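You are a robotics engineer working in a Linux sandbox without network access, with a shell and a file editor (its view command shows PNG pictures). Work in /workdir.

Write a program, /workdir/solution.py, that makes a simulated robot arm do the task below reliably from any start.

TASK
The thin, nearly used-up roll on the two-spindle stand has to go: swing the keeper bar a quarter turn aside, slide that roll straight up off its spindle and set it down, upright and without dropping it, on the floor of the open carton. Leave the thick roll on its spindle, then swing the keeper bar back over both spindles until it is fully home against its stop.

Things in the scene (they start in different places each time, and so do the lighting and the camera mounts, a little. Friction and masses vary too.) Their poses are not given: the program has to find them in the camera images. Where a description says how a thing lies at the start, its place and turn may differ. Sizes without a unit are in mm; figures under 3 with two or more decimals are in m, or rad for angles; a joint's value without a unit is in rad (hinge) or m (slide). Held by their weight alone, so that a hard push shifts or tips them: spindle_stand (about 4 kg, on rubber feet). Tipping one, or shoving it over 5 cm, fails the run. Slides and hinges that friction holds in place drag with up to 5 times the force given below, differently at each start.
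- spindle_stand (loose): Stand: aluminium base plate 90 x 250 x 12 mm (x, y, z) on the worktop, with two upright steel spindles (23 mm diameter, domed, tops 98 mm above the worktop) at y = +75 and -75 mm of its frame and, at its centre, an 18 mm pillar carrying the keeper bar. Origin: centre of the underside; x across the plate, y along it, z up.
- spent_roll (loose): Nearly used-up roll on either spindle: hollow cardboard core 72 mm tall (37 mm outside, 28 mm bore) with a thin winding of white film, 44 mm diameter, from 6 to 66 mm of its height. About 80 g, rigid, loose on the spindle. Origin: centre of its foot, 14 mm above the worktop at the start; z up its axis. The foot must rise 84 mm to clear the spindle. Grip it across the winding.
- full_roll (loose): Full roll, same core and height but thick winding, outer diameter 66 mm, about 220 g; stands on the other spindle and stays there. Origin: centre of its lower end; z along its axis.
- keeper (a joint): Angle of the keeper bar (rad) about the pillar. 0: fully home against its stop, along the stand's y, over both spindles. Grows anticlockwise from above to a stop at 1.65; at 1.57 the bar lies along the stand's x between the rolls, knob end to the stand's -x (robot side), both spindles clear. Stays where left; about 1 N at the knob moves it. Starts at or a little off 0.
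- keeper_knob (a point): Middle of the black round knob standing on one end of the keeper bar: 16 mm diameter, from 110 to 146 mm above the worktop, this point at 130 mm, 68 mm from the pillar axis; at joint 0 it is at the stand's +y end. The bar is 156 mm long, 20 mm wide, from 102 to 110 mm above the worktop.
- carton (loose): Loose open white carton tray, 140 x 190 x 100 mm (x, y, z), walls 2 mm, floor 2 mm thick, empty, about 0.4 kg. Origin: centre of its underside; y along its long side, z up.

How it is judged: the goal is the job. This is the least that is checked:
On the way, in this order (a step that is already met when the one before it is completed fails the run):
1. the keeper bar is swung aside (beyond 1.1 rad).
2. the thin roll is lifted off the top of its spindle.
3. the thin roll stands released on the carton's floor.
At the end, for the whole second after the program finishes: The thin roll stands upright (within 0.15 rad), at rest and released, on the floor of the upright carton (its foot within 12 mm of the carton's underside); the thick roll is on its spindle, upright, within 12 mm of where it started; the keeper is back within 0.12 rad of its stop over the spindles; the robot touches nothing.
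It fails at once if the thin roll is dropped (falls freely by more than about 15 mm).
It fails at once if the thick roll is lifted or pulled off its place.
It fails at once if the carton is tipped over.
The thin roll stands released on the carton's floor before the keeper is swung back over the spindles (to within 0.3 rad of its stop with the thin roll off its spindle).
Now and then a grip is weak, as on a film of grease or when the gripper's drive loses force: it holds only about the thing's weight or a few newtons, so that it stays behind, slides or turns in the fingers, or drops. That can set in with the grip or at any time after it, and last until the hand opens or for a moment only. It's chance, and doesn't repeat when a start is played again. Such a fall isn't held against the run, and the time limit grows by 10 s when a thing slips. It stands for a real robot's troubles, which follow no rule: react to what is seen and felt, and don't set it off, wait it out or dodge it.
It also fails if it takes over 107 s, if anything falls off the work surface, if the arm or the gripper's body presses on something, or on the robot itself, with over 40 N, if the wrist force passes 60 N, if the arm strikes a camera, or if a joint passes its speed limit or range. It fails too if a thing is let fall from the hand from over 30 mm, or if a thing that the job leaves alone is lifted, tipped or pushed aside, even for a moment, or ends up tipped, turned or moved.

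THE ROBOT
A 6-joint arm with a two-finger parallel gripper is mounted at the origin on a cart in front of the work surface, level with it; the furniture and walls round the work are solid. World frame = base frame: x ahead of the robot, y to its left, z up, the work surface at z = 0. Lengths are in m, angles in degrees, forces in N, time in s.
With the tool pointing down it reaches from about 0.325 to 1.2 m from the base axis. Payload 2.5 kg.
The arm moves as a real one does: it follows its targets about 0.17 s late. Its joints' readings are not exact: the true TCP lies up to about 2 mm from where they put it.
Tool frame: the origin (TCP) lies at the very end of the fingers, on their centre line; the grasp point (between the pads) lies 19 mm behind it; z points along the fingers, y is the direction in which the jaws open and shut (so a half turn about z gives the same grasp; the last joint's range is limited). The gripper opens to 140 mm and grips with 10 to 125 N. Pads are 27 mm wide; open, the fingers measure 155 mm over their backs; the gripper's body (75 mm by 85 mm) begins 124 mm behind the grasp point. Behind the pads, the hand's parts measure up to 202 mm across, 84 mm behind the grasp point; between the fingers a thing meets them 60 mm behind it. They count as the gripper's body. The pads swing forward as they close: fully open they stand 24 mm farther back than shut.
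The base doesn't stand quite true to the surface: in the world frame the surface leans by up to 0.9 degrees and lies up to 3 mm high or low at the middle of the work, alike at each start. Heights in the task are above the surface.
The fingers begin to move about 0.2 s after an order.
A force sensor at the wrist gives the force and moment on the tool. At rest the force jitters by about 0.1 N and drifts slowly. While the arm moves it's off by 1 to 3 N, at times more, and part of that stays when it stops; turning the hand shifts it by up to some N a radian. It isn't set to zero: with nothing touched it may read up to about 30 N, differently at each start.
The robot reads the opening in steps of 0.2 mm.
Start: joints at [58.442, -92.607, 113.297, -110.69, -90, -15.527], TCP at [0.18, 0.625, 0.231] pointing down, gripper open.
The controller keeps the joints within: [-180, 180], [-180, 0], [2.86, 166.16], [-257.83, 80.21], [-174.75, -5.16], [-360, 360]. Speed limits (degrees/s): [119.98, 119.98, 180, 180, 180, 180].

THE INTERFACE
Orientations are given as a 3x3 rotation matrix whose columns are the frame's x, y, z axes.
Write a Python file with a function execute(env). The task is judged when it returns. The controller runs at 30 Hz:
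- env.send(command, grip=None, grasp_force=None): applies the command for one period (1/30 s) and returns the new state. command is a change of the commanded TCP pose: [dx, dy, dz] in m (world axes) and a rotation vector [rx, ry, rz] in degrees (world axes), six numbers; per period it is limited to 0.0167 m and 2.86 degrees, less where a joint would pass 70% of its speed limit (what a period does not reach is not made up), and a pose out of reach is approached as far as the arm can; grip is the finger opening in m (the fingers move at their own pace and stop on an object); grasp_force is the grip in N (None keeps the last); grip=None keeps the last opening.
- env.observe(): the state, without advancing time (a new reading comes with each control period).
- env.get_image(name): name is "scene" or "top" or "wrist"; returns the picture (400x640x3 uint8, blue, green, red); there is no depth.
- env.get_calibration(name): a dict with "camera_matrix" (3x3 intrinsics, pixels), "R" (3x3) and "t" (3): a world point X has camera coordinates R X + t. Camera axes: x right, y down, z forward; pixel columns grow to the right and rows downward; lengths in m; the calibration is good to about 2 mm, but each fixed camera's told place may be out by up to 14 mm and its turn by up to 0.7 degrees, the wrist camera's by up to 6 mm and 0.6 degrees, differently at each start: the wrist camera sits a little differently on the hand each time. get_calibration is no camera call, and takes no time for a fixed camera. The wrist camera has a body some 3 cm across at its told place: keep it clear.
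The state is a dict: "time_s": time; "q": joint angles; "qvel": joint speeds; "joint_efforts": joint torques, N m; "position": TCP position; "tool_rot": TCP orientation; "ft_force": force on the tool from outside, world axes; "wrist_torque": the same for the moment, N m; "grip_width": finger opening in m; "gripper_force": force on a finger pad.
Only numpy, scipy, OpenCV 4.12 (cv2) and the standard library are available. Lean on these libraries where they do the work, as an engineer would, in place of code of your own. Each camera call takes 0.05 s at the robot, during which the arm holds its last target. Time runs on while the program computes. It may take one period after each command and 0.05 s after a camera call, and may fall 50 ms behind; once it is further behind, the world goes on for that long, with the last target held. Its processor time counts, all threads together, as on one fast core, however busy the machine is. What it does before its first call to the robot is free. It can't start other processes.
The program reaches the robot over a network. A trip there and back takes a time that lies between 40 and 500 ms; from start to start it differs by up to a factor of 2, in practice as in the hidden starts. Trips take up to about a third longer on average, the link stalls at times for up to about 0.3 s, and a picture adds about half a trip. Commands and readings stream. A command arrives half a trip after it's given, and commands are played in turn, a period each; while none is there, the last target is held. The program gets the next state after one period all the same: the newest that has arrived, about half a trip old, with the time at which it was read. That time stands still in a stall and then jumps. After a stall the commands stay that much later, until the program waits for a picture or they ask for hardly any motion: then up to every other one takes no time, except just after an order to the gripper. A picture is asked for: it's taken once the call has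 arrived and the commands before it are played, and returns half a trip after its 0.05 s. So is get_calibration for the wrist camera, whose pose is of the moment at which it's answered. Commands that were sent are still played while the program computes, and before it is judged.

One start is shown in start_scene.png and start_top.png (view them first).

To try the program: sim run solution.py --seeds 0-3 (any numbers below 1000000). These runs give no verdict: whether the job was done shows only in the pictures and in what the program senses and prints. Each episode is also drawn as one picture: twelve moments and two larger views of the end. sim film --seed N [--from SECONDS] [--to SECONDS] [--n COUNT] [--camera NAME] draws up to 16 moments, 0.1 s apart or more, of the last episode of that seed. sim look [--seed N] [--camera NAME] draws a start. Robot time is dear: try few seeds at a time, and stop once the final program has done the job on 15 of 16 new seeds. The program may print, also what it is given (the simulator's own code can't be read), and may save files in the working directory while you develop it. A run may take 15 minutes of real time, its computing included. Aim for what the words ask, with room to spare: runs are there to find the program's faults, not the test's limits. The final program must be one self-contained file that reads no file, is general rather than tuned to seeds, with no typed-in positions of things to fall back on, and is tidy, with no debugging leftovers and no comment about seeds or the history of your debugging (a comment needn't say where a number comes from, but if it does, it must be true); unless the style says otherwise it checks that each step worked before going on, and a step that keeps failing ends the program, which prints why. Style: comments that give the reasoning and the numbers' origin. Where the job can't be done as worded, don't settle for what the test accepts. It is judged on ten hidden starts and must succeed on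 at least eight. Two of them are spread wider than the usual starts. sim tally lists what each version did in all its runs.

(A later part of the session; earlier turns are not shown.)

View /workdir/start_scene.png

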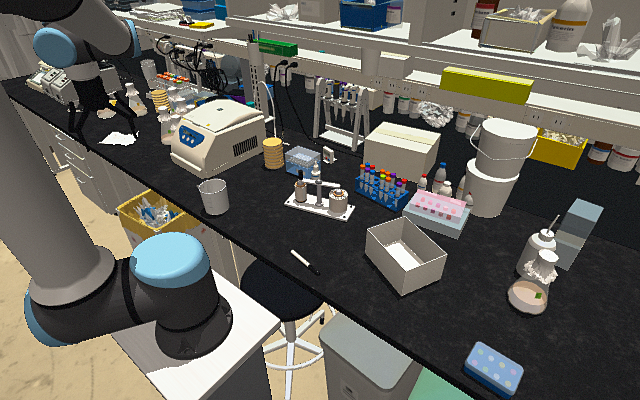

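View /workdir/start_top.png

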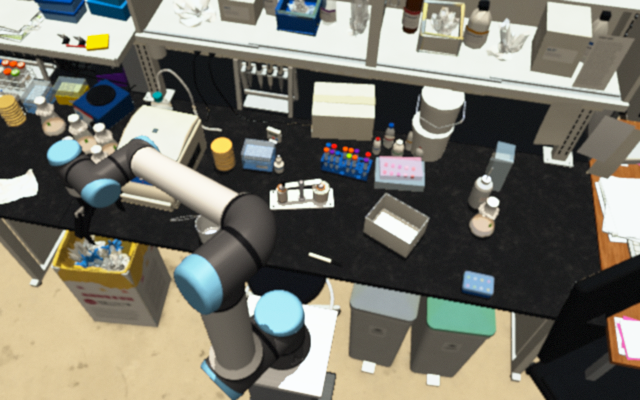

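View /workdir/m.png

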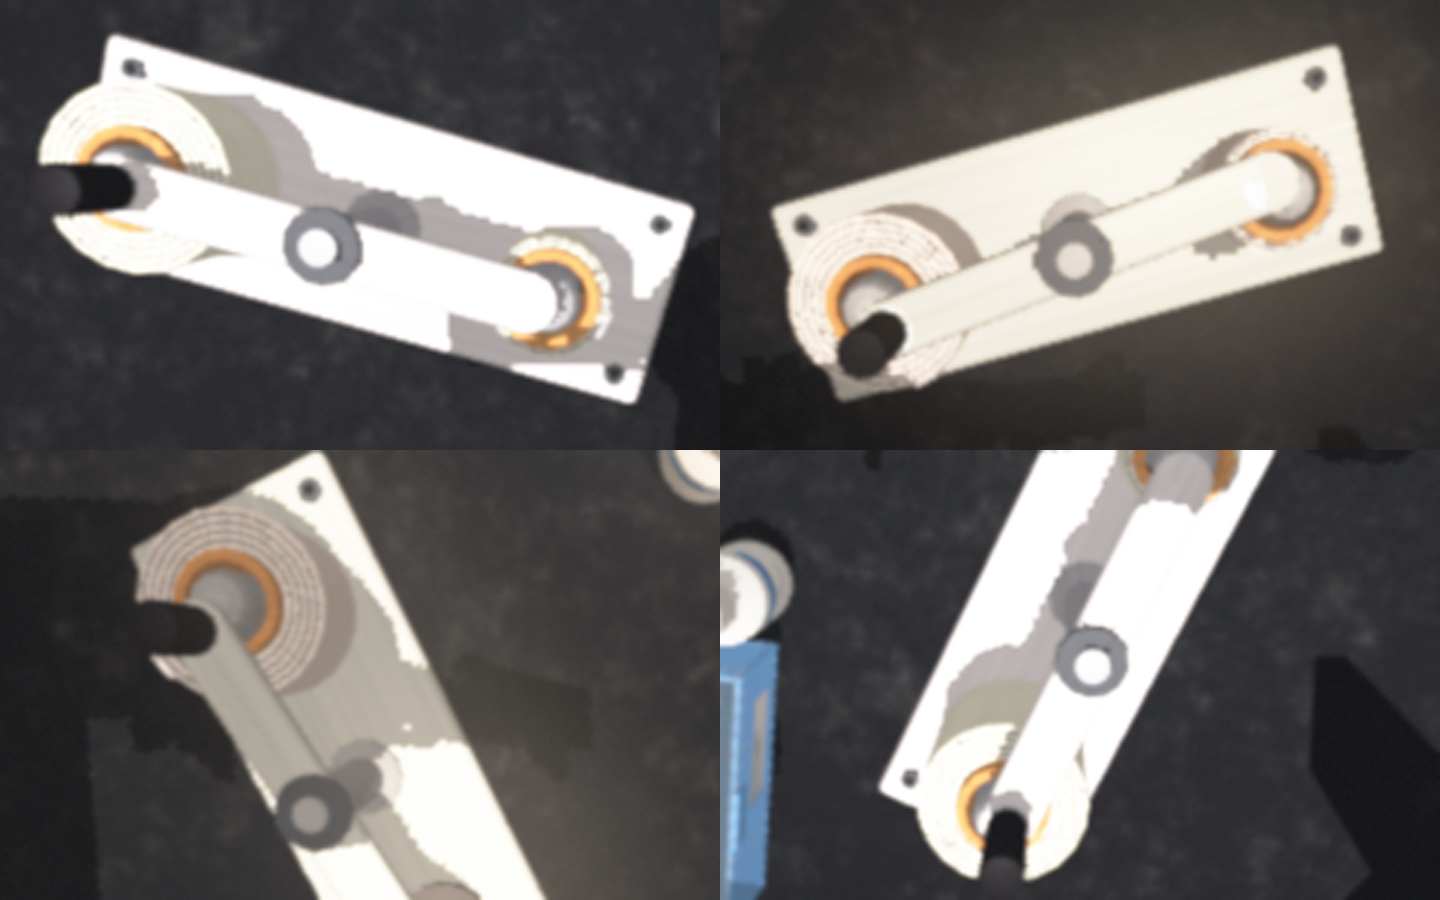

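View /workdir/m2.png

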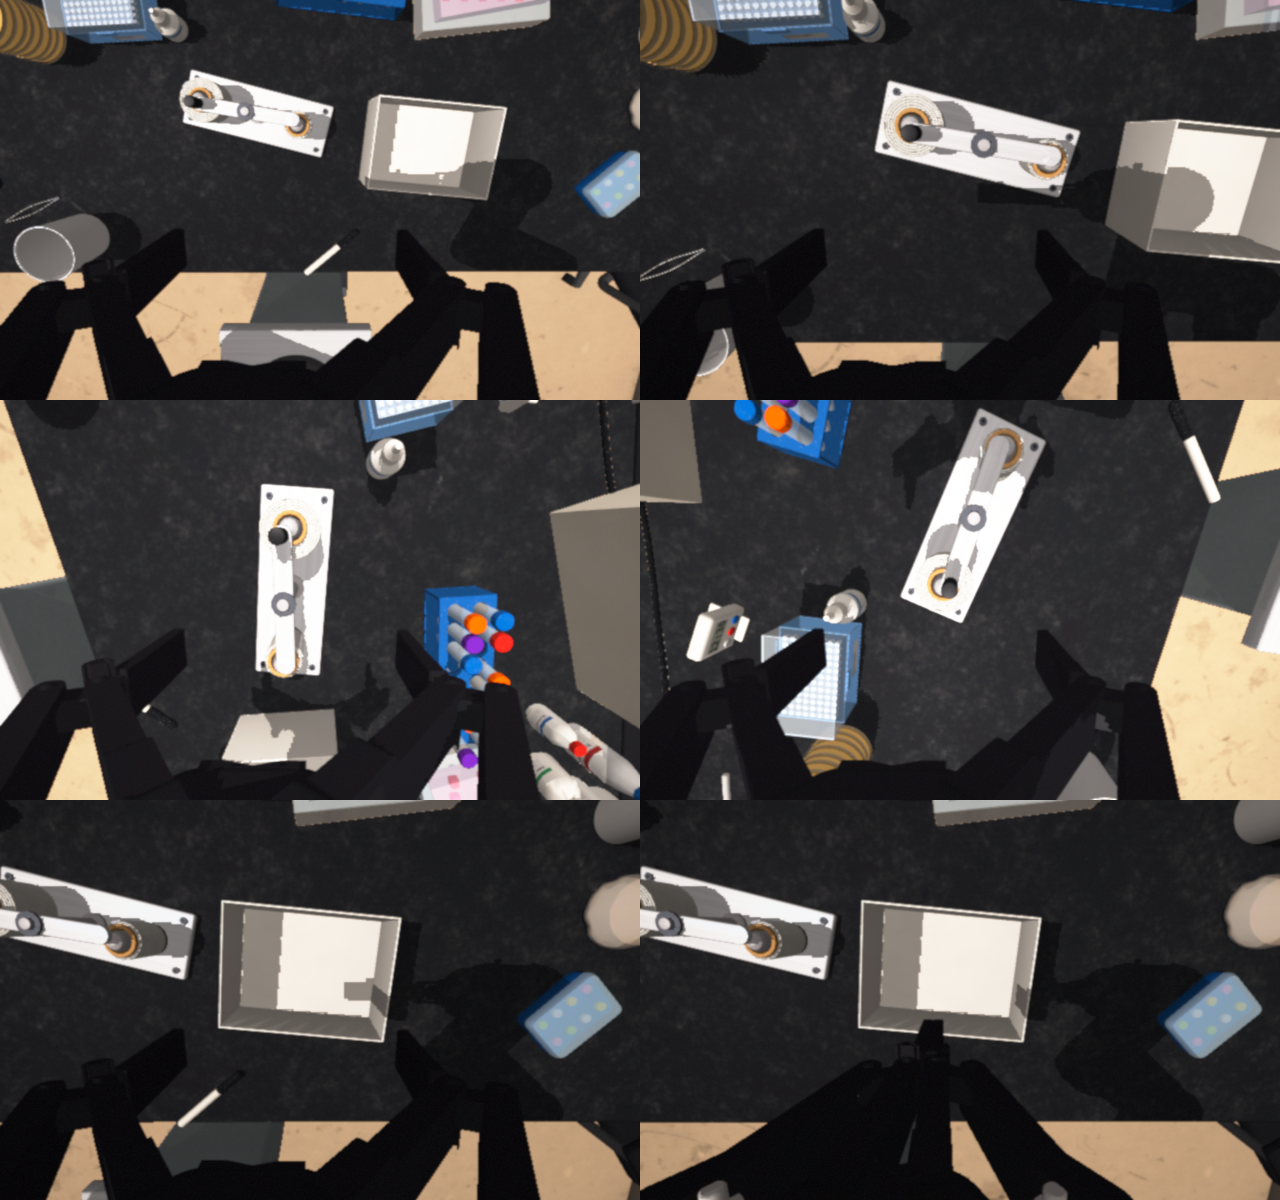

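```bash
cd /workdir; cat > geo.py <<'E'
import pickle,glob,cv2,numpy as np
F=sorted(glob.glob('d/v*'))
o=pickle.load(open(F[2],'rb'))
def rect(v,z,x0,x1,y0,y1,res):
    n,im,c,s=v
    X,Y=np.meshgrid(np.arange(x1,x0,-res),np.arange(y1,y0,-res),indexing='ij')
    P=np.stack([X,Y,X*0+z],-1)@c['R'].T+c['t']; u=P@c['camera_matrix'].T
    return cv2.remap(im,(u[...,0]/u[...,2]).astype('f'),(u[...,1]/u[...,2]).astype('f'),cv2.INTER_CUBIC)
def ray(v,p):
    c=v[2];return -c['R'].T@c['t'], c['R'].T@np.linalg.inv(c['camera_matrix'])@[*p,1]
cv2.imwrite('m.png',rect(o[1],0,0.2,1.2,-0.8,0.8,0.0015))
o0=pickle.load(open(F[0],'rb'))
cv2.imwrite('m2.png',np.vstack([cv2.resize(o0[i][1][:250],None,fx=2,fy=2) for i in (0,1)]))
E
python3 geo.py
```

View /workdir/m.png

View /workdir/m2.png

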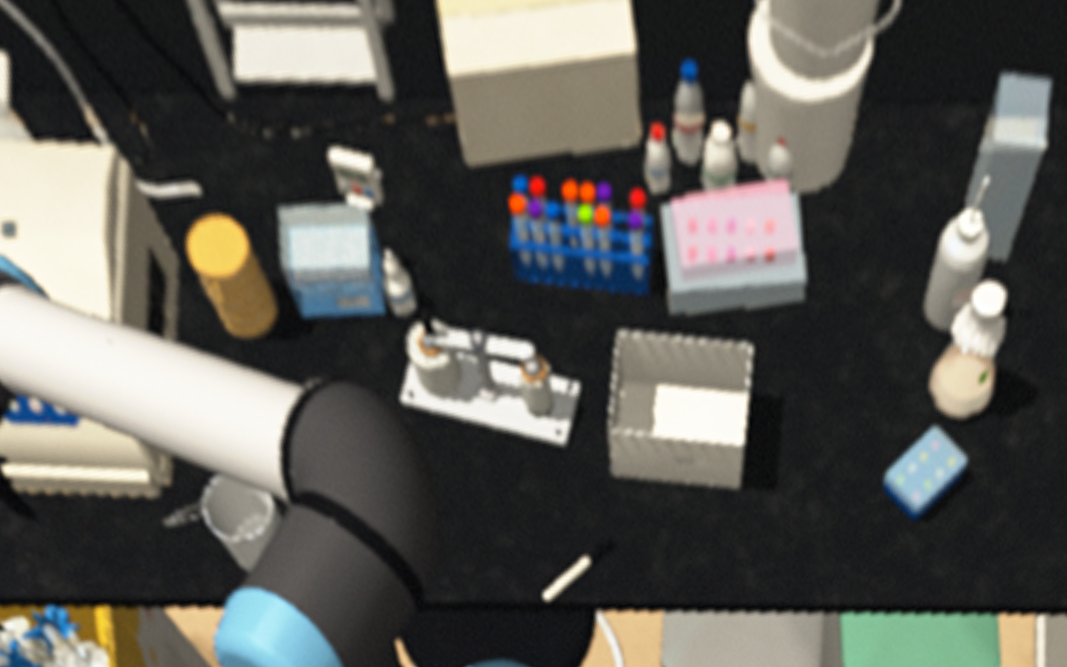

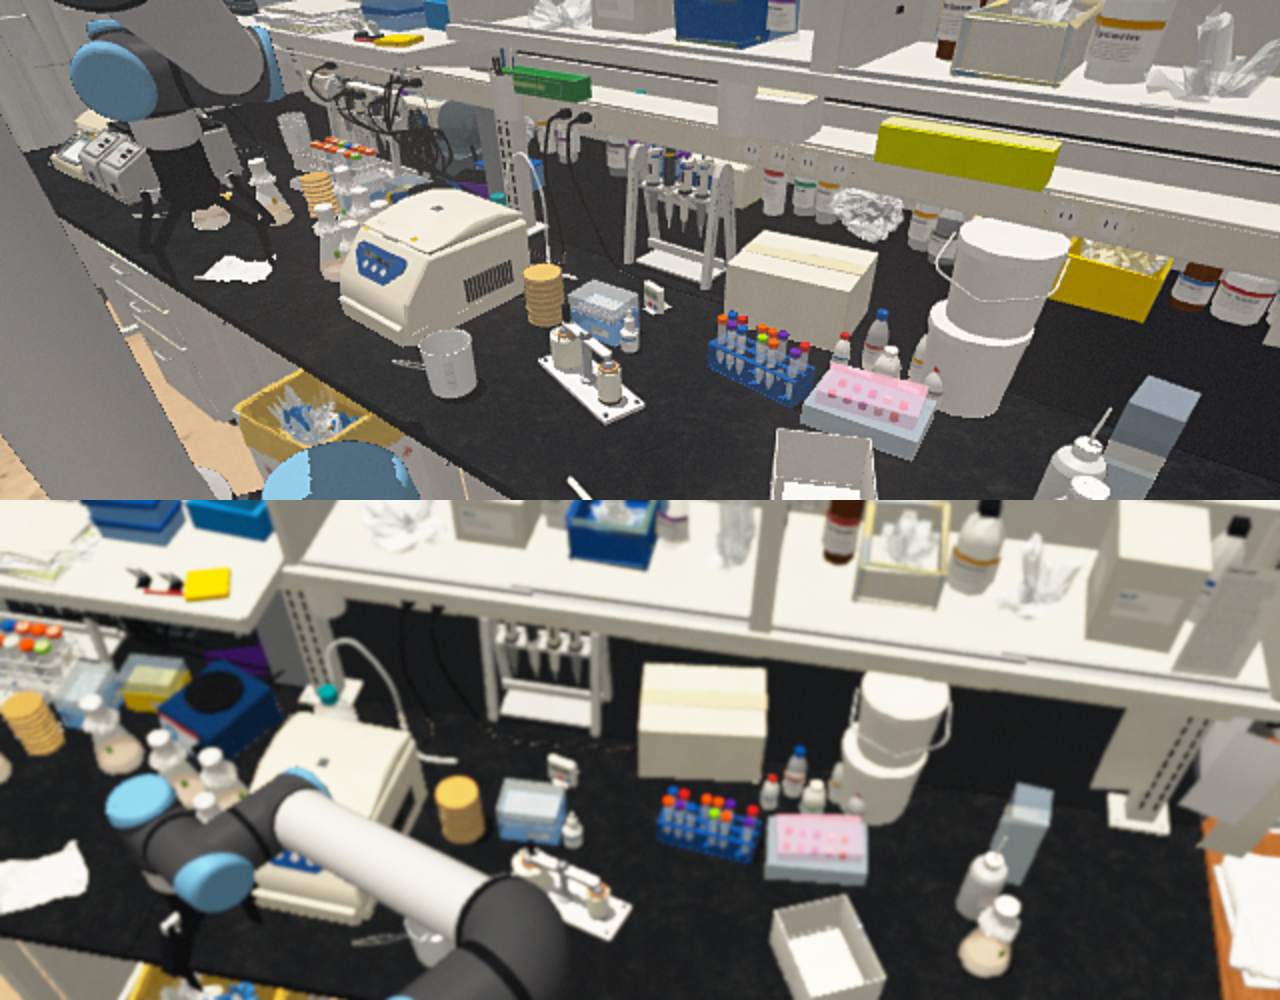

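```bash
cd /workdir; cat > part1.py <<'E'
import cv2
import numpy as np
from scipy.optimize import least_squares
from scipy.spatial.transform import Rotation

cv2.setNumThreads(1)  # processor time of all threads is charged to the robot's clock

# ---------------------------------------------------------------- geometry (m)
# From the task description.
PLATE_HALF = (0.045, 0.125)
PLATE_TOP = 0.012
SPINDLE_Y = 0.075
KNOB_ARM, KNOB_RADIUS, KNOB_FOOT, KNOB_TOP = 0.068, 0.008, 0.110, 0.146
ROLL_FOOT, ROLL_HEIGHT = 0.014, 0.072
CORE_RADIUS, BORE_RADIUS = 0.0185, 0.014
WINDING = (0.006, 0.066)
THIN_RADIUS, THICK_RADIUS = 0.022, 0.033
CARTON_HALF = (0.070, 0.095)
CARTON_HEIGHT, CARTON_FLOOR = 0.100, 0.002
PAD_BACK = 0.019  # grasp point behind the TCP
# Not in the description: measured on wrist pictures of the stand.
SCREW_XY, SCREW_RADIUS, SCREW_TOP = (0.033, 0.113), 0.004, 0.013
HUB_RADIUS, HUB_TOP = 0.014, 0.115

UP = np.array([0.0, 0.0, 1.0])


class Failure(Exception):
    """A step that cannot be completed; the message says why."""


def rot(vector):
    return cv2.Rodrigues(np.asarray(vector, float))[0]


def rot_z(angle):
    return rot([0.0, 0.0, angle])


def wrap(angle, period=2 * np.pi):
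    return (angle + period / 2) % period - period / 2


def unit(v):
    return v / np.linalg.norm(v, axis=-1, keepdims=True)


def circle(centre, radius, count):
    """Points of a level circle and their outward normals."""
    a = np.arange(count) * 2 * np.pi / count
    normals = np.c_[np.cos(a), np.sin(a), np.zeros(count)]
    return np.asarray(centre) + radius * normals, normals


def rectangle_sides(half, z, step, margin):
    """For each side of a level rectangle: its points and their outward normals."""
    for axis in (0, 1):
        along = np.arange(margin - half[1 - axis], half[1 - axis] - margin + 1e-6, step)
        for sign in (-1, 1):
            points = np.zeros((len(along), 3))
            points[:, axis], points[:, 1 - axis], points[:, 2] = sign * half[axis], along, z
            yield points, np.tile(sign * np.eye(3)[axis], (len(along), 1))


# ---------------------------------------------------------------- pictures
def sample(channel, pixels):
    """Bilinear samples of a picture channel; NaN outside the picture."""
    flat = pixels.reshape(-1, pixels.shape[-2], 2).astype(np.float32)
    values = cv2.remap(channel, flat, None, cv2.INTER_LINEAR, borderValue=np.nan)
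    return values.reshape(pixels.shape[:-1])


class Camera:
    """A pinhole camera: intrinsics, axes (as columns) and place."""

    def __init__(self, matrix, axes, place):
        self.matrix, self.axes, self.place = matrix, axes, place

    def project(self, points):
        u = (points - self.place) @ self.axes @ self.matrix.T
        return u[..., :2] / u[..., 2:]

    def on_level(self, pixels, z):
        """Where the rays through the pixels meet the height z."""
        pixels = np.asarray(pixels, float)
        rays = np.concatenate([pixels, np.ones_like(pixels[..., :1])], -1)
        rays = rays @ np.linalg.inv(self.matrix).T @ self.axes.T
        return self.place + rays * (z - self.place[2]) / rays[..., 2:]


class View:
    """A wrist picture, split into the channels used here, and the hand's pose for it."""

    def __init__(self, image, position, tool_rot):
        self.position, self.tool_rot = position, tool_rot
        self.image = image
        blue, _, red = cv2.split(image.astype(np.float32))
        self.grey = cv2.cvtColor(image, cv2.COLOR_BGR2GRAY).astype(np.float32)
        # The cardboard cores are orange; as a ratio this changes little in shadow.
        self.orange = 255 * (red - blue) / (red + 30)


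def find_edges(channel, camera, points, normals, reach, least):
    """Look up to `reach` pixels along each model normal for a drop in the channel.

    Returns the edge pixels, the normals in the picture and which points found
    a drop of at least `least` levels per pixel.
    """
    pixels = camera.project(points)
    tangent = unit(camera.project(points + 1e-4 * np.cross(UP, normals)) - pixels)
    across = tangent[:, ::-1] * [1, -1]
    outward = camera.project(points + 1e-4 * normals) - pixels
    across *= np.sign(np.sum(across * outward, 1))[:, None]
    steps = np.arange(-reach - 1.5, reach + 1.51, 0.5)
    profile = sample(channel, pixels[:, None] + steps[:, None] * across[:, None])
    drop = np.nan_to_num(profile[:, :-2] - profile[:, 2:], nan=0.0)
    steps = steps[1:-1]
    best = 1 + np.argmax((drop * np.exp(-0.5 * (steps / reach) ** 2))[:, 1:-1], 1)
    rows = np.arange(len(points))
    left, peak, right = (drop[rows, best + k] for k in (-1, 0, 1))
    shift = np.clip(0.5 * (left - right) / np.minimum(left - 2 * peak + right, -1e-3), -1, 1)
    found = (peak > least) & np.isfinite(profile).all(1)
    return pixels + (steps[best] + 0.5 * shift)[:, None] * across, across, found


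class LevelMap:
    """A picture redrawn on a level plane: rows along world x, columns along world y."""

    def __init__(self, camera, channel, z, centre, half, cell):
        self.corner, self.cell = np.subtract(centre, half), cell
        x, y = (np.arange(c - h, c + h, cell) for c, h in zip(centre, half))
        self.points = np.stack(np.broadcast_arrays(x[:, None], y, z), -1)
        self.values = sample(channel, camera.project(self.points))

    def box(self, half, yaw, size):
        """Template of a turned rectangle, 1 inside."""
        g = np.arange(-size, size + 1) * self.cell
        c, s = np.cos(yaw), np.sin(yaw)
        u, v = c * g[:, None] + s * g, c * g - s * g[:, None]
        inside = np.minimum(half[0] - abs(u), half[1] - abs(v))
        return np.clip(0.5 + inside / self.cell, 0, 1).astype(np.float32)


def brightness_mask(grey):
    """0 on the dark worktop, 1 on white things even in shadow."""
    worktop = np.percentile(grey[:200], 30)
    return np.clip((grey - worktop - 20) / 45, 0, 1).astype(np.float32)


def rectangle_candidates(camera, view, half, z, count):
    """Best places (x, y, yaw) for a bright level rectangle with darker surroundings."""
    plan = LevelMap(camera, brightness_mask(view.grey), z, camera.place[:2], (0.30, 0.60), 0.004)
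    bright = np.nan_to_num(plan.values, nan=0.3)
    size = int((np.hypot(*half) + 0.02) / plan.cell)
    yaws = np.radians(np.arange(-90, 90, 4))
    scores = []
    for yaw in yaws:
        inner, edge, outer = (plan.box(np.add(half, d), yaw, size) for d in (-0.014, 0, 0.014))
        template = (0.5 * edge / edge.sum() + (edge - inner) / (edge - inner).sum()
                    - (outer - edge) / (outer - edge).sum())
        scores.append(cv2.filter2D(bright, -1, template, borderType=cv2.BORDER_CONSTANT))
    scores = np.array(scores)
    for _ in range(count):
        k, i, j = np.unravel_index(np.argmax(scores), scores.shape)
        yield np.r_[plan.points[i, j, :2], yaws[k]]
        near = abs(wrap(yaws - yaws[k], np.pi)) < 0.3
        scores[near, max(i - 4, 0):i + 5, max(j - 4, 0):j + 5] = -1


# ---------------------------------------------------------------- scene model
# Layout of the fitted vector, with the spread allowed for each entry beforehand.
MOUNT_SHIFT, MOUNT_TURN = slice(0, 3), slice(3, 6)  # told to be within 6 mm and 0.6 degrees
HEIGHT, LEAN = 6, slice(7, 9)                       # within 3 mm and 0.9 degrees
STAND, CARTON = slice(9, 12), slice(12, 15)         # x, y, yaw: free
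BIAS = slice(15, 19)  # glare widens bright shapes: pixels, for each kind of edge below
SPREAD = np.r_[[0.003] * 3, [0.006] * 3, 0.003, [0.01] * 2, [np.inf] * 6, [1.0] * 4]
PLATE_EDGE, SCREW_EDGE, HUB_EDGE, CARTON_EDGE = range(4)
# Neighbouring edge points do not err independently, so each counts as a rough one.
EDGE_SIGMA = 1.0


class Scene:
    """Poses of the stand, the carton and the worktop, fitted to edges in wrist pictures.

    The error of the camera's mount is fitted along with them: pictures taken
    with the hand turned and tilted differently tell the two apart.
    """

    def __init__(self, matrix, mount_axes, mount_place, middle):
        self.matrix, self.mount_axes, self.mount_place = matrix, mount_axes, mount_place
        self.middle = np.asarray(middle[:2])
        self.x = np.zeros(len(SPREAD))
        self.views = []

    def camera(self, view, x=None):
        x = self.x if x is None else x
        return Camera(self.matrix, view.tool_rot @ rot(x[MOUNT_TURN]) @ self.mount_axes,
                      view.position + view.tool_rot @ (self.mount_place + x[MOUNT_SHIFT]))

    def frame(self, pose, x=None):
        """Axes and origin of a thing standing on the worktop at pose (x, y, yaw)."""
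        x = self.x if x is None else x
        slope = x[LEAN]
        z = x[HEIGHT] + slope @ (pose[:2] - self.middle)
        return rot([slope[1], -slope[0], 0]) @ rot_z(pose[2]), np.r_[pose[:2], z]

    def point(self, body, local):
        axes, origin = self.frame(self.x[body])
        return origin + np.asarray(local) @ axes.T

    def camera_in(self, body, view, x=None):
        """The camera of a view, expressed in a body's own frame."""
        x = self.x if x is None else x
        axes, origin = self.frame(x[body], x)
        camera = self.camera(view, x)
        return Camera(self.matrix, axes.T @ camera.axes, axes.T @ (camera.place - origin))

    @staticmethod
    def outline(body, eye, fine):
        """Model edges seen from `eye`: (kind, points, normals from bright to dark)."""
        if body == CARTON:
            # The silhouette follows the foot of a wall that faces the camera, else its rim.
            for points, normals in rectangle_sides(CARTON_HALF, CARTON_HEIGHT, 0.008, 0.007):
                if (eye - points[0]) @ normals[0] > 0:
                    points[:, 2] = 0
                yield CARTON_EDGE, points, normals
            return
        for points, normals in rectangle_sides(PLATE_HALF, PLATE_TOP, 0.006, 0.005):
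            yield PLATE_EDGE, points, normals
        if fine:
            for sx, sy in ((1, 1), (1, -1), (-1, 1), (-1, -1)):
                centre = [sx * SCREW_XY[0], sy * SCREW_XY[1], SCREW_TOP]
                points, normals = circle(centre, SCREW_RADIUS, 8)
                yield SCREW_EDGE, points, -normals
            points, normals = circle([0, 0, HUB_TOP], HUB_RADIUS, 24)
            away = normals @ eye < 0.02  # on the near side the hub's flank hides this edge
            yield HUB_EDGE, points[away], -normals[away]

    @staticmethod
    def unobstructed(points, eye):
        """Stand points whose line of sight misses the rolls (either may be the thick one)."""
        free = np.ones(len(points), bool)
        for z in np.linspace(ROLL_FOOT, KNOB_FOOT, 6):
            on_ray = points + (eye - points) * (z - points[:, 2:]) / (eye[2] - points[:, 2:])
            apart = np.hypot(on_ray[:, 0], abs(on_ray[:, 1]) - SPINDLE_Y)
            radius = THICK_RADIUS + 0.003 if z < 0.1 else 0.014
            free &= (apart > radius) | (points[:, 2] > z)
        return free

    def match(self, body, view, reach):
        """Pair a body's model edges with edges in a picture."""
        camera = self.camera_in(body, view)
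        parts = list(self.outline(body, camera.place, reach < 4))
        kinds = np.concatenate([np.full(len(p), kind) for kind, p, _ in parts])
        points, normals = (np.vstack([part[k] for part in parts]) for k in (1, 2))
        pixels, across, found = find_edges(view.grey, camera, points, normals, reach, 10)
        visible = clear_of_fingers(camera.project(points))
        if body == STAND:
            visible &= self.unobstructed(points, camera.place)
        keep = found & visible
        return dict(body=body, view=view, points=points[keep], kinds=kinds[keep],
                    pixels=pixels[keep], across=across[keep], expected=visible.sum(),
                    total=len(points))

    def misfit(self, match, x):
        seen = self.camera_in(match["body"], match["view"], x).project(match["points"])
        return np.sum((match["pixels"] - seen) * match["across"], 1) - x[BIAS][match["kinds"]]

    def fit(self, pairs, free, reaches):
        """Fit the entries `free` to (body, view) pairs; return each pair's share of edges met."""
        for reach in reaches:
            matches = [self.match(body, view, reach) for body, view in pairs]
            start = self.x[free]

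            def residuals(values):
                x = self.x.copy()
                x[free] = values
                edges = np.concatenate([self.misfit(m, x) for m in matches])
                edges /= np.sqrt(1 + (edges / (0.3 * reach)) ** 2)  # wrong edges count little
                return np.r_[edges / EDGE_SIGMA, x / SPREAD, 1e-3 * (values - start)]

            self.x[free] = least_squares(residuals, start, method="lm", x_scale="jac",
                                         ftol=1e-3, max_nfev=5 * (len(start) + 1)).x
        return [np.sum(abs(self.misfit(m, self.x)) < 1.5) / max(m["expected"], 0.4 * m["total"])
                for m in matches]

    def detect(self, body, view):
        """Find a body anywhere in a picture; return the share of its edges that were met."""
        half, z = (PLATE_HALF, PLATE_TOP) if body == STAND else (CARTON_HALF, CARTON_HEIGHT)
        results = []
        for pose in rectangle_candidates(self.camera(view), view, half, z, 5):
            self.x[body] = pose
            share = self.fit([(body, view)], np.r_[body], (8, 4, 3))[0]
            results.append((share, self.x[body].copy()))
            if share > 0.85:
                break
        share, self.x[body] = max(results, key=lambda result: result[0])
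        return share

    def add(self, view, bodies):
        """Take in one more picture of these bodies and fit everything again."""
        self.views += [(body, view) for body in bodies]
        shares = self.fit(self.views, np.arange(len(self.x)), (7, 3, 2))
        return min(shares[-len(bodies):])


def clear_of_fingers(pixels):
    """Pixels inside the picture and above or between the open fingers (read off a picture)."""
    u, v = pixels[..., 0], pixels[..., 1]
    between = (abs(u - 290) < 90) & (v < 340)
    return (u > 4) & (u < 635) & (v > 4) & ((v < 220) | between)
E
cat > t1.py <<'E'
from part1 import *
import part1,pickle,glob,time
np.set_printoptions(precision=2,suppress=True,linewidth=160)
SS=[]
for f in sorted(glob.glob('d/v*')):
    o=pickle.load(open(f,'rb'))[2:]
    V=[View(im,s['position'],s['tool_rot']) for n,im,c,s in o]
    c,s=o[0][2:];R=s['tool_rot']
    S=Scene(c['camera_matrix'],R.T@c['R'].T,R.T@(-c['R'].T@c['t']-s['position']),(0.58,-0.03))
    t=time.process_time()
    print(S.detect(STAND,V[0]),S.detect(CARTON,V[0]),time.process_time()-t,S.x[9:15]*1e3)
    for i,b in [(0,[STAND,CARTON]),(4,[CARTON]),(1,[STAND]),(2,[STAND]),(3,[STAND])]:
        t=time.process_time()
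        print(i,round(S.add(V[i],b),2),round(time.process_time()-t,2),S.x[:15]*1e3,S.x[15:])
    for b,v in S.views:
        m=S.match(b,v,2);r=S.misfit(m,S.x)
        print([(int(k),int((m['kinds']==k).sum()),round(float(np.median(abs(r[m['kinds']==k]))),2)) for k in np.unique(m['kinds'])])
    # mean rectified pictures for measuring details
    out=[]
    for z in (0.012,0.110,0.115,0.120):
        g=np.arange(-0.13,0.13,0.00025);h=np.arange(-0.05,0.05,0.00025)
        P=np.stack(np.broadcast_arrays(h[:,None],g,z),-1)
        out.append(np.nanmean([sample(v.grey,S.camera_in(STAND,v).project(P)) for v in V[1:4]],0))
    SS.append((S,V))
# detail geometry
def geom(kind):
    pass
for S,V in SS:
    ms=[S.match(b,v,3) for b,v in S.views if b==STAND]
    def res(p,kind):
        o=[]
        for m in ms:
            k=m['kinds']==kind;P=m['points'][k].copy()
            if kind==1: P[:,0]+=np.sign(P[:,0])*p[0];P[:,1]+=np.sign(P[:,1])*p[1];P[:,2]+=p[2]
            else: P[:,:2]+=p[:2];P[:,2]+=p[2]
            o.append(np.sum((m['pixels'][k]-S.camera_in(STAND,m['view']).project(P))*m['across'][k],1)-p[3]*1e3)
        return np.concatenate(o)
    for k in (1,2): print(k,least_squares(res,np.zeros(4),args=(k,),loss='cauchy',f_scale=.5,x_scale=1e-3).x*1e3)
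E
OMP_NUM_THREADS=1 python3 t1.py
```

```text
0.907563025210084 1.0 0.303516573 [  566.66   172.62  -283.37   505.48  -338.41 -1091.07]
0 0.98 0.05 [   -0.       0.      -0.76    -2.12    -0.09     0.      -0.76     0.49     6.02   566.59   171.71  -283.89   505.23  -341.67 -1089.42] [ 0.22 -0.32  1.11  0.19]
4 1.0 0.07 [   -0.       0.      -0.93   -12.15    -2.12     4.22    -0.93     0.82     2.59   566.44   165.77  -288.82   502.41  -348.64 -1091.53] [ 0.19 -0.37  1.02  0.44]
1 0.99 0.09 [   -0.       0.      -0.54   -11.9     -0.56     5.74    -0.54    -0.2      5.16   567.7    165.82  -289.17   502.79  -348.18 -1093.35] [ 0.19 -0.38  1.46  0.43]
2 0.99 0.15 [    4.36    -3.09    -0.43   -10.18     0.32     6.11    -0.43     0.07     8.8    572.6    169.71  -288.93   507.44  -344.22 -1093.56] [ 0.15 -0.06  1.45  0.49]
3 1.0 0.13 [    4.39    -3.33    -0.32   -10.23    -0.09     6.34    -0.32     1.19    10.24   572.46   169.77  -289.22   507.19  -344.12 -1093.29] [ 0.16 -0.05  1.69  0.53]
[(0, 89, 0.11), (1, 19, 0.65), (2, 12, 0.43)]
[(3, 72, 0.11)]
[(3, 56, 0.26)]
[(0, 81, 0.11), (1, 16, 0.5), (2, 14, 0.34)]
[(0, 65, 0.08), (1, 11, 0.39), (2, 14, 0.21)]
[(0, 81, 0.12), (1, 17, 0.53), (2, 13, 0.63)]
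0.9166666666666666 1.0 0.251836068 [  552.99    92.61   275.66   577.01  -300.2  -1479.36]
0 0.99 0.04 [   -0.       0.      -0.05    -1.38    -0.76     0.      -0.05     2.12     3.83   552.59    91.62   275.64   576.92  -301.53 -1478.05] [-0.06 -0.21  1.26  0.01]
4 1.0 0.06 [   -0.       0.      -0.75    -5.95    -3.38     4.76    -0.75     1.12     4.89   551.71    89.13   270.95   574.48  -305.58 -1483.07] [-0.04  0.01  0.97  0.31]
1 0.99 0.08 [    0.       0.01    -1.41    -5.32    -1.77     5.93    -1.41    -0.19     2.81   552.81    89.92   269.23   574.95  -305.66 -1484.89] [ 0.02 -0.46  1.19  0.41]
2 0.96 0.1 [    4.08     2.75    -1.14    -5.87    -0.94     6.15    -1.14    -0.15     2.88   557.31    86.8    269.32   579.32  -308.52 -1485.31] [ 0.04 -0.31  1.2   0.34]
3 1.0 0.11 [    3.68     2.75    -1.06    -5.6     -0.39     6.29    -1.06     0.16     4.03   557.24    86.82   268.96   579.15  -308.35 -1485.44] [-0.04 -0.31  1.24  0.36]
[(0, 88, 0.1), (1, 19, 0.55), (2, 12, 0.21)]
[(3, 78, 0.14)]
[(3, 78, 0.1)]
[(0, 73, 0.09), (1, 11, 0.79), (2, 16, 0.19)]
[(0, 70, 0.16), (1, 16, 0.31), (2, 11, 0.26)]
[(0, 74, 0.12), (1, 9, 0.73), (2, 16, 0.58)]
0.905511811023622 1.0 0.25477026599999997 [ 579.96   56.22 -246.06  525.83 -224.5   -94.28]
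0 0.92 0.1 [  -0.      0.     -0.3    -0.26   -0.61   -0.     -0.3     1.79    0.77  579.62   55.99 -245.78  525.61 -224.92  -94.08] [-0.12 -0.17  0.35  0.07]
4 1.0 0.1 [  -0.      0.01   -1.06   -0.19   -1.78    0.9    -1.06    2.94    5.36  579.07   56.1  -246.73  524.82 -225.68  -94.38] [-0.07 -0.19  0.49  0.3 ]
1 0.97 0.07 [   0.01    0.01   -1.28    1.11   -4.15   -0.85   -1.28   -4.08    7.44  577.45   56.95 -245.05  523.28 -225.05  -92.55] [-0.13 -0.24  1.24  0.35]
2 0.95 0.12 [   5.94   -1.75   -1.21    1.27   -3.38   -0.69   -1.21   -1.08    7.48  583.81   58.74 -245.    529.79 -223.22  -92.79] [-0.09 -0.21  1.25  0.36]
3 0.96 0.13 [   5.92   -1.18   -1.22    2.13   -3.08   -0.43   -1.22   -2.61    9.33  583.99   58.75 -245.45  529.71 -223.34  -93.  ] [-0.07 -0.16  1.24  0.41]
[(0, 98, 0.09), (1, 16, 0.31), (2, 8, 0.41)]
[(3, 78, 0.1)]
[(3, 75, 0.1)]
[(0, 86, 0.22), (1, 7, 0.85), (2, 18, 0.27)]
[(0, 83, 0.12), (1, 14, 1.15), (2, 14, 0.31)]
[(0, 84, 0.1), (1, 3, 0.41), (2, 24, 0.76)]
1 [ 1.06 -0.87  0.8   0.02]
2 [ 0.24 -0.65  1.33  1.84]
1 [ 0.97 -1.44  3.74 -0.09]
2 [-0.08 -0.2   0.77  1.35]
1 [ 1.39 -0.72 -2.51 -0.03]
2 [ 0.03 -0.42 -0.15  1.39]
```

```bash
cd /workdir; sed -i 's/SCREW_XY, SCREW_RADIUS, SCREW_TOP = (0.033, 0.113), 0.004, 0.013/SCREW_XY, SCREW_RADIUS, SCREW_TOP = (0.034, 0.112), 0.004, 0.013/; s/HUB_RADIUS, HUB_TOP = 0.014, 0.115/HUB_RADIUS, HUB_TOP = 0.0128, 0.116/' part1.py
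cat > part2.py <<'E'


def contrast(channel, camera, points, normals, gap=0.0012):
    """Drop of the channel across model edges."""
    inner, outer = (sample(channel, camera.project(points + s * gap * normals)) for s in (-1, 1))
    return np.nan_to_num(inner - outer)


def keeper_angle(scene, view):
    """Angle at which the edges of the white bar and its black knob best match a picture."""
    camera = scene.camera_in(STAND, view)
    angles = np.arange(-0.1, 1.75, 0.005)
    along = np.c_[-np.sin(angles), np.cos(angles), 0 * angles][:, None]
    side = np.cross(along, UP)
    knob = KNOB_ARM * along
    towards = unit((camera.place - knob) * [1, 1, 0])
    flank = np.cross(towards, UP)
    spots = np.r_[-0.068:-0.019:0.004, 0.020:0.069:0.004][:, None]
    heights = np.linspace(KNOB_FOOT + 0.002, KNOB_TOP - 0.003, 12)[:, None]
    arc = np.linspace(-1.3, 1.3, 12)[:, None]
    radial = np.cos(arc) * towards + np.sin(arc) * flank
    edges = [(knob + KNOB_RADIUS * radial + KNOB_FOOT * UP, -radial)]
    for sign in (-1, 1):
        edges.append((spots * along + sign * 0.010 * side + KNOB_FOOT * UP, sign * side))
        edges.append((knob + sign * KNOB_RADIUS * flank + heights * UP, -sign * flank))
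    score = sum(contrast(view.grey, camera, *edge).sum(1) for edge in edges)
    return angles[np.argmax(score)], score.max()


# ---------------------------------------------------------------- motion
PERIOD = 1 / 30


def down(yaw):
    """Tool pointing down, with its x axis (the camera's side) at this heading."""
    return rot_z(yaw) @ np.diag([1.0, -1.0, -1.0])


def turn_between(first, second):
    return Rotation.from_matrix(second @ first.T).as_rotvec()


class Arm:
    """Streams commands and keeps account of the commanded pose."""

    def __init__(self, env):
        self.env = env
        self.state = env.observe()
        self.position, self.axes = self.state["position"].copy(), self.state["tool_rot"].copy()

    def step(self, position=None, axes=None, **grip):
        position = self.position if position is None else position
        axes = self.axes if axes is None else axes
        command = np.r_[position - self.position, np.degrees(turn_between(self.axes, axes))]
        self.position, self.axes = np.array(position, float), axes
        self.state = self.env.send(command, **grip)

    def hold(self, seconds):
        for _ in range(round(seconds / PERIOD)):
            self.step()

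    def follow(self, path, seconds, stop=None):
        """Run path(0..1) -> (position, axes) with a soft start and end; False if stopped."""
        count = max(round(seconds / PERIOD), 6)
        for share in (1 - np.cos(np.linspace(0, np.pi, count + 1)[1:])) / 2:
            self.step(*path(share))
            if stop and stop():
                return False
        return True

    def move(self, position, axes=None, speed=0.2, stop=None):
        start, start_axes = self.position, self.axes
        turn = np.zeros(3) if axes is None else turn_between(start_axes, axes)
        distance = np.linalg.norm(position - start)
        seconds = max(distance / speed, np.linalg.norm(turn) / 0.95, 2.0 * np.sqrt(distance))
        return self.follow(lambda s: (start + s * (position - start), rot(s * turn) @ start_axes),
                           seconds, stop)

    def settle(self):
        for _ in range(60):
            self.step()
            if np.linalg.norm(self.state["position"] - self.position) < 0.0004 and max(abs(self.state["qvel"])) < 0.5:
                return
        print("no settle", self.state["position"] - self.position)

    def force(self, count=5):
        readings = []
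        for _ in range(count):
            self.step()
            readings.append(self.state["ft_force"])
        return np.mean(readings, 0)

    def grip(self, width, force=None):
        self.step(grip=width, grasp_force=force)

    def wait_fingers(self):
        self.hold(0.6)
        widths = []
        for _ in range(90):
            self.step()
            widths.append(self.state["grip_width"])
            if len(widths) > 6 and np.ptp(widths[-6:]) < 0.0003:
                break
        return widths[-1]

    def look(self):
        self.settle()
        return View(self.env.get_image("wrist"), self.state["position"], self.state["tool_rot"])


def execute(env):
    arm = Arm(env)
    cal = env.get_calibration("wrist")
    R = arm.axes
    scene = Scene(cal["camera_matrix"], R.T @ cal["R"].T, R.T @ (-cal["R"].T @ cal["t"] - arm.position), (0.56, -0.03))
    arm.move(arm.position + [0.02, -0.02, 0.08])
    arm.move(np.array([0.50, -0.03, 0.36]), down(0), 0.25)
    v = arm.look()
    print(scene.detect(STAND, v), scene.detect(CARTON, v), scene.add(v, [STAND, CARTON]))
    def view_from(body, eye, target, yaw):
        eye, target = scene.point(body, eye), scene.point(body, target)
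        axes = down(yaw)
        sight = unit(target - eye)
        pivot = np.cross(-UP, sight)
        axes = rot(pivot) @ axes
        arm.move(eye - axes @ scene.mount_place, axes)
        return arm.look()
    psi = scene.x[STAND][2]
    c = scene.x[CARTON]
    arm.move(np.array([c[0]-0.06, c[1], 0.24]), down(0))
    print(scene.add(arm.look(), [CARTON]))
    print(scene.add(view_from(STAND, [0.19, 0, 0.39], [0, 0, 0.02], psi), [STAND]))
    def knob_pose(a, z, lead=0):
        axes, o = scene.frame(scene.x[STAND])
        return o + axes @ (rot_z(a) @ [-lead, KNOB_ARM, z]), axes @ down(a - np.pi/2)
    arm.move(*knob_pose(0, 0.2))
    v = arm.look()
    print(scene.add(v, [STAND]), scene.x[:15]*1e3)
    a, sc = keeper_angle(scene, v); print('keeper', a, sc)
    arm.grip(0.04, 10)
    arm.move(*knob_pose(a, 0.17)); arm.wait_fingers()
    arm.move(*knob_pose(a, 0.119))
    arm.grip(0.020); print(arm.wait_fingers())
    arm.follow(lambda s: knob_pose(a + s*(1.57-a), 0.119, 0.002*min(1, 5*s)), 2.5)
    arm.grip(0.04); arm.wait_fingers()
    arm.move(*knob_pose(1.57, 0.18))
    arm.grip(0.08)
    v = arm.look()
    print(scene.add(v, [STAND]), scene.x[:15]*1e3, keeper_angle(scene, v))
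    side = SIDE
    axes, o = scene.frame(scene.x[STAND])
    G = axes @ down(-side*np.pi/2)
    arm.move(scene.point(STAND, [0, side*SPINDLE_Y, 0.18]), G)
    v = arm.look()
    z = ROLL_FOOT + 0.044 - PAD_BACK
    arm.move(scene.point(STAND, [0, side*SPINDLE_Y, z]), G, 0.1)
    arm.look()
    f0 = arm.force()
    arm.grip(0.0, 30); print(arm.wait_fingers(), arm.force() - f0)
    arm.look()
    arm.move(scene.point(STAND, [0, side*SPINDLE_Y, z+0.15]), G, 0.08)
    arm.look(); print(arm.force() - f0)
    cax, co = scene.frame(scene.x[CARTON])
    h = np.arctan2(G[1,0], G[0,0]); cy = scene.x[CARTON][2]
    G = cax @ down(h + wrap(cy - h, np.pi) - cy)
    arm.move(scene.point(CARTON, [0, 0, z+0.15]), G)
    arm.look()
    zz = CARTON_FLOOR + 0.044 - PAD_BACK
    arm.move(scene.point(CARTON, [0, 0, zz+0.007]), G, 0.1); arm.settle()
    f0 = arm.force()
    for i in range(80):
        arm.step(arm.position - UP*0.005*PERIOD)
        if arm.state["ft_force"][2] - f0[2] > 2.5: break
    print('contact', (arm.state["position"] - scene.point(CARTON, [0, 0, zz]))*1e3, arm.force(12) - f0)
    arm.grip(0.065); arm.wait_fingers()
    arm.move(scene.point(CARTON, [0, 0, 0.19]), G)
    arm.look()
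    arm.grip(0.04, 10)
    arm.move(*knob_pose(1.57, 0.19))
    arm.move(*knob_pose(1.57, 0.119))
    arm.grip(0.020); print(arm.wait_fingers())
    f0 = arm.force()
    arm.follow(lambda s: knob_pose(1.57 + s*(0.08-1.57), 0.119, -0.002*min(1, 5*s)), 2.5)
    arm.settle(); f1 = arm.force(); t = -axes[:, 0]
    print('pre', (f1-f0) @ t)
    a = 0.08
    while a > -0.06:
        a -= 0.003*PERIOD/KNOB_ARM
        arm.step(*knob_pose(a, 0.119, -0.002))
        if (arm.state["ft_force"]-f1) @ t > 4: break
    print('home', a, (arm.force(10)-f0) @ t)
    arm.grip(0.04); arm.wait_fingers()
    arm.move(*knob_pose(0, 0.19))
    print(keeper_angle(scene, arm.look()))
E
cat > harness.py <<'E'


# ---- development harness
import pickle as _pk, time as _tm, builtins as _b
np.set_printoptions(precision=3, suppress=True, linewidth=170)
_inner = execute
class _Rec:
    def __init__(s, env): s.e=env; s.log=[]; s.ims=[]; s.cal=None
    def send(s,c,**k):
        st=s.e.send(c,**k); s.log.append((st,np.array(c),k)); return st
    def observe(s): return s.e.observe()
    def get_image(s,n):
        im=s.e.get_image(n); s.ims.append((n,im,s.e.observe())); return im
    def get_calibration(s,n):
        c=s.e.get_calibration(n); s.cal=s.cal or (c,s.e.observe()); return c
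def execute(env):
    r=_Rec(env)
    global print
    print=lambda *a:_b.print('[%.1f]'%env.observe()['time_s'],*a)
    try: _inner(r)
    finally:
        n='d/r%07d.pkl'%(int(_tm.time()*100)%10**7); _b.print(n)
        _pk.dump(dict(log=r.log,ims=r.ims,cal=r.cal),open(n,'wb'))
E
(cat part1.py; echo "SIDE=-1"; cat part2.py harness.py) > dev.py; sim run dev.py --seeds 0-1
```

```text
seed 0: stopped at 9.61 s: the arm or the gripper's body pressed on something with over 40 N (arm wrist2 on glass_cupboard_c10) (9.61 s, 0.38 s of it while the program computed)
  peaks (forces smoothed over 0.04 s; joint_speed as a share of its limit): {'wrist_N': 5.98, 'joint_speed': 0.44}
  printed:
    [4.6] 0.9663865546218487 1.0 1.0
    [7.1] 1.0
    d/r2044254.pkl
seed 1: stopped at 8.97 s: the arm or the gripper's body pressed on something with over 40 N (arm wrist2 on glass_cupboard_c10) (8.97 s, 0.29 s of it while the program computed)
  peaks (forces smoothed over 0.04 s; joint_speed as a share of its limit): {'wrist_N': 4.77, 'joint_speed': 0.44}
  printed:
    [4.4] 1.0 1.0 0.9921259842519685
    [6.9] 1.0
    d/r2044254.pkl
seed 0 drawn, picture: /workdir/pics/film_6_0.png
seed 1 drawn, picture: /workdir/pics/film_6_1.png
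2 run
```

View /workdir/pics/film_6_0.png

```bash
cd /workdir; python3 -c "
import pickle,numpy as np
np.set_printoptions(precision=3,suppress=True)
r=pickle.load(open('d/r2044254.pkl','rb'));s=r['log'][-1][0];print(s['position'],s['tool_rot'],s['q'])"
```

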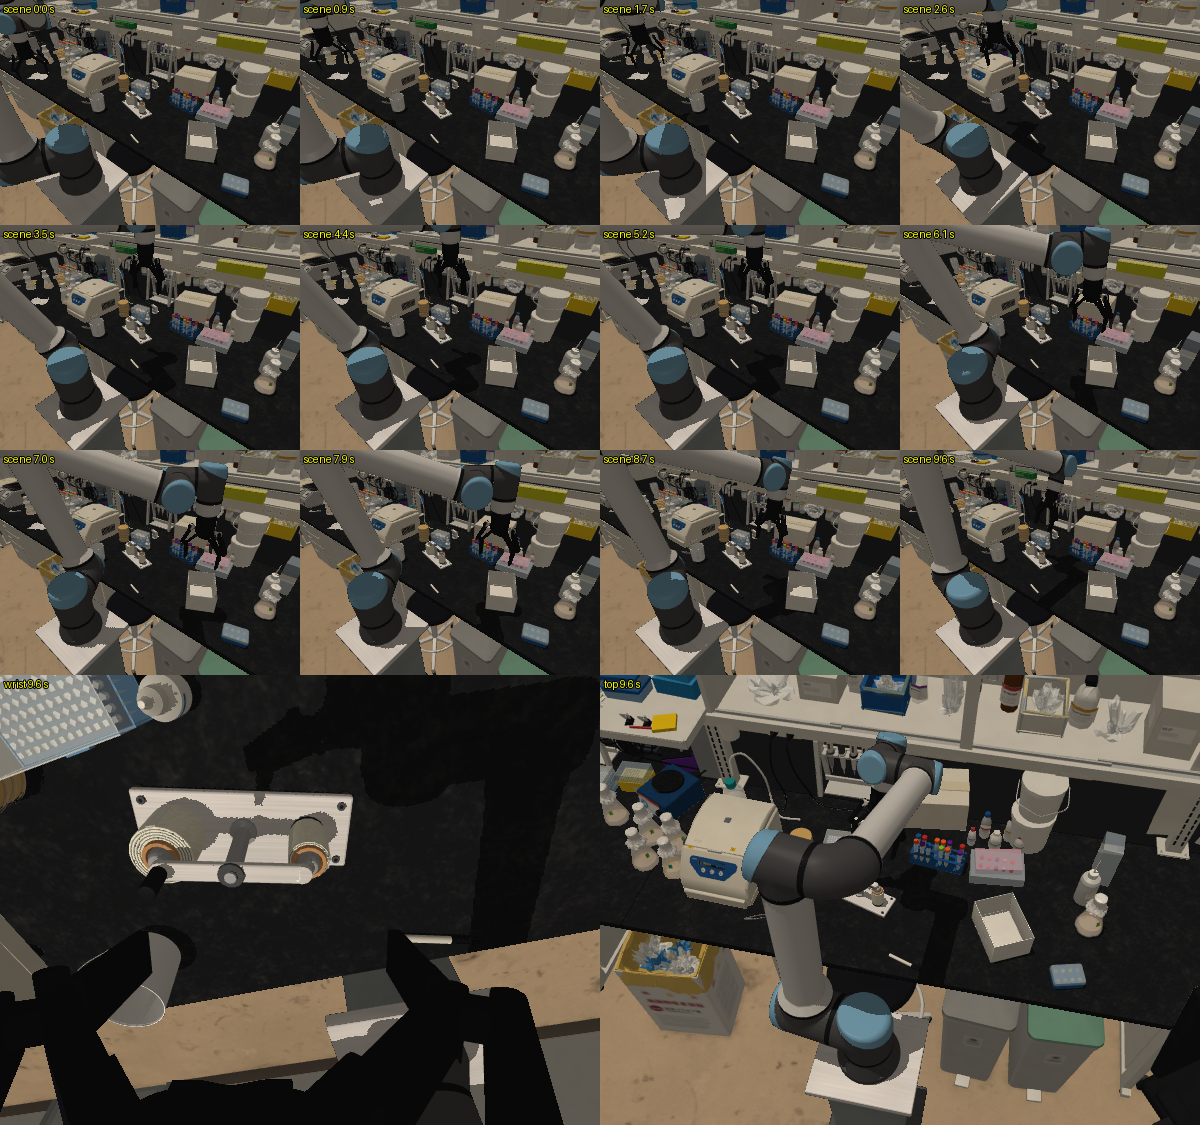

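```text
[0.57  0.085 0.225] [[ 0.906 -0.232 -0.354]
 [-0.21  -0.973  0.1  ]
 [-0.367 -0.017 -0.93 ]] [-10.404 -87.505 106.915 -87.927 -88.001   2.464]
```

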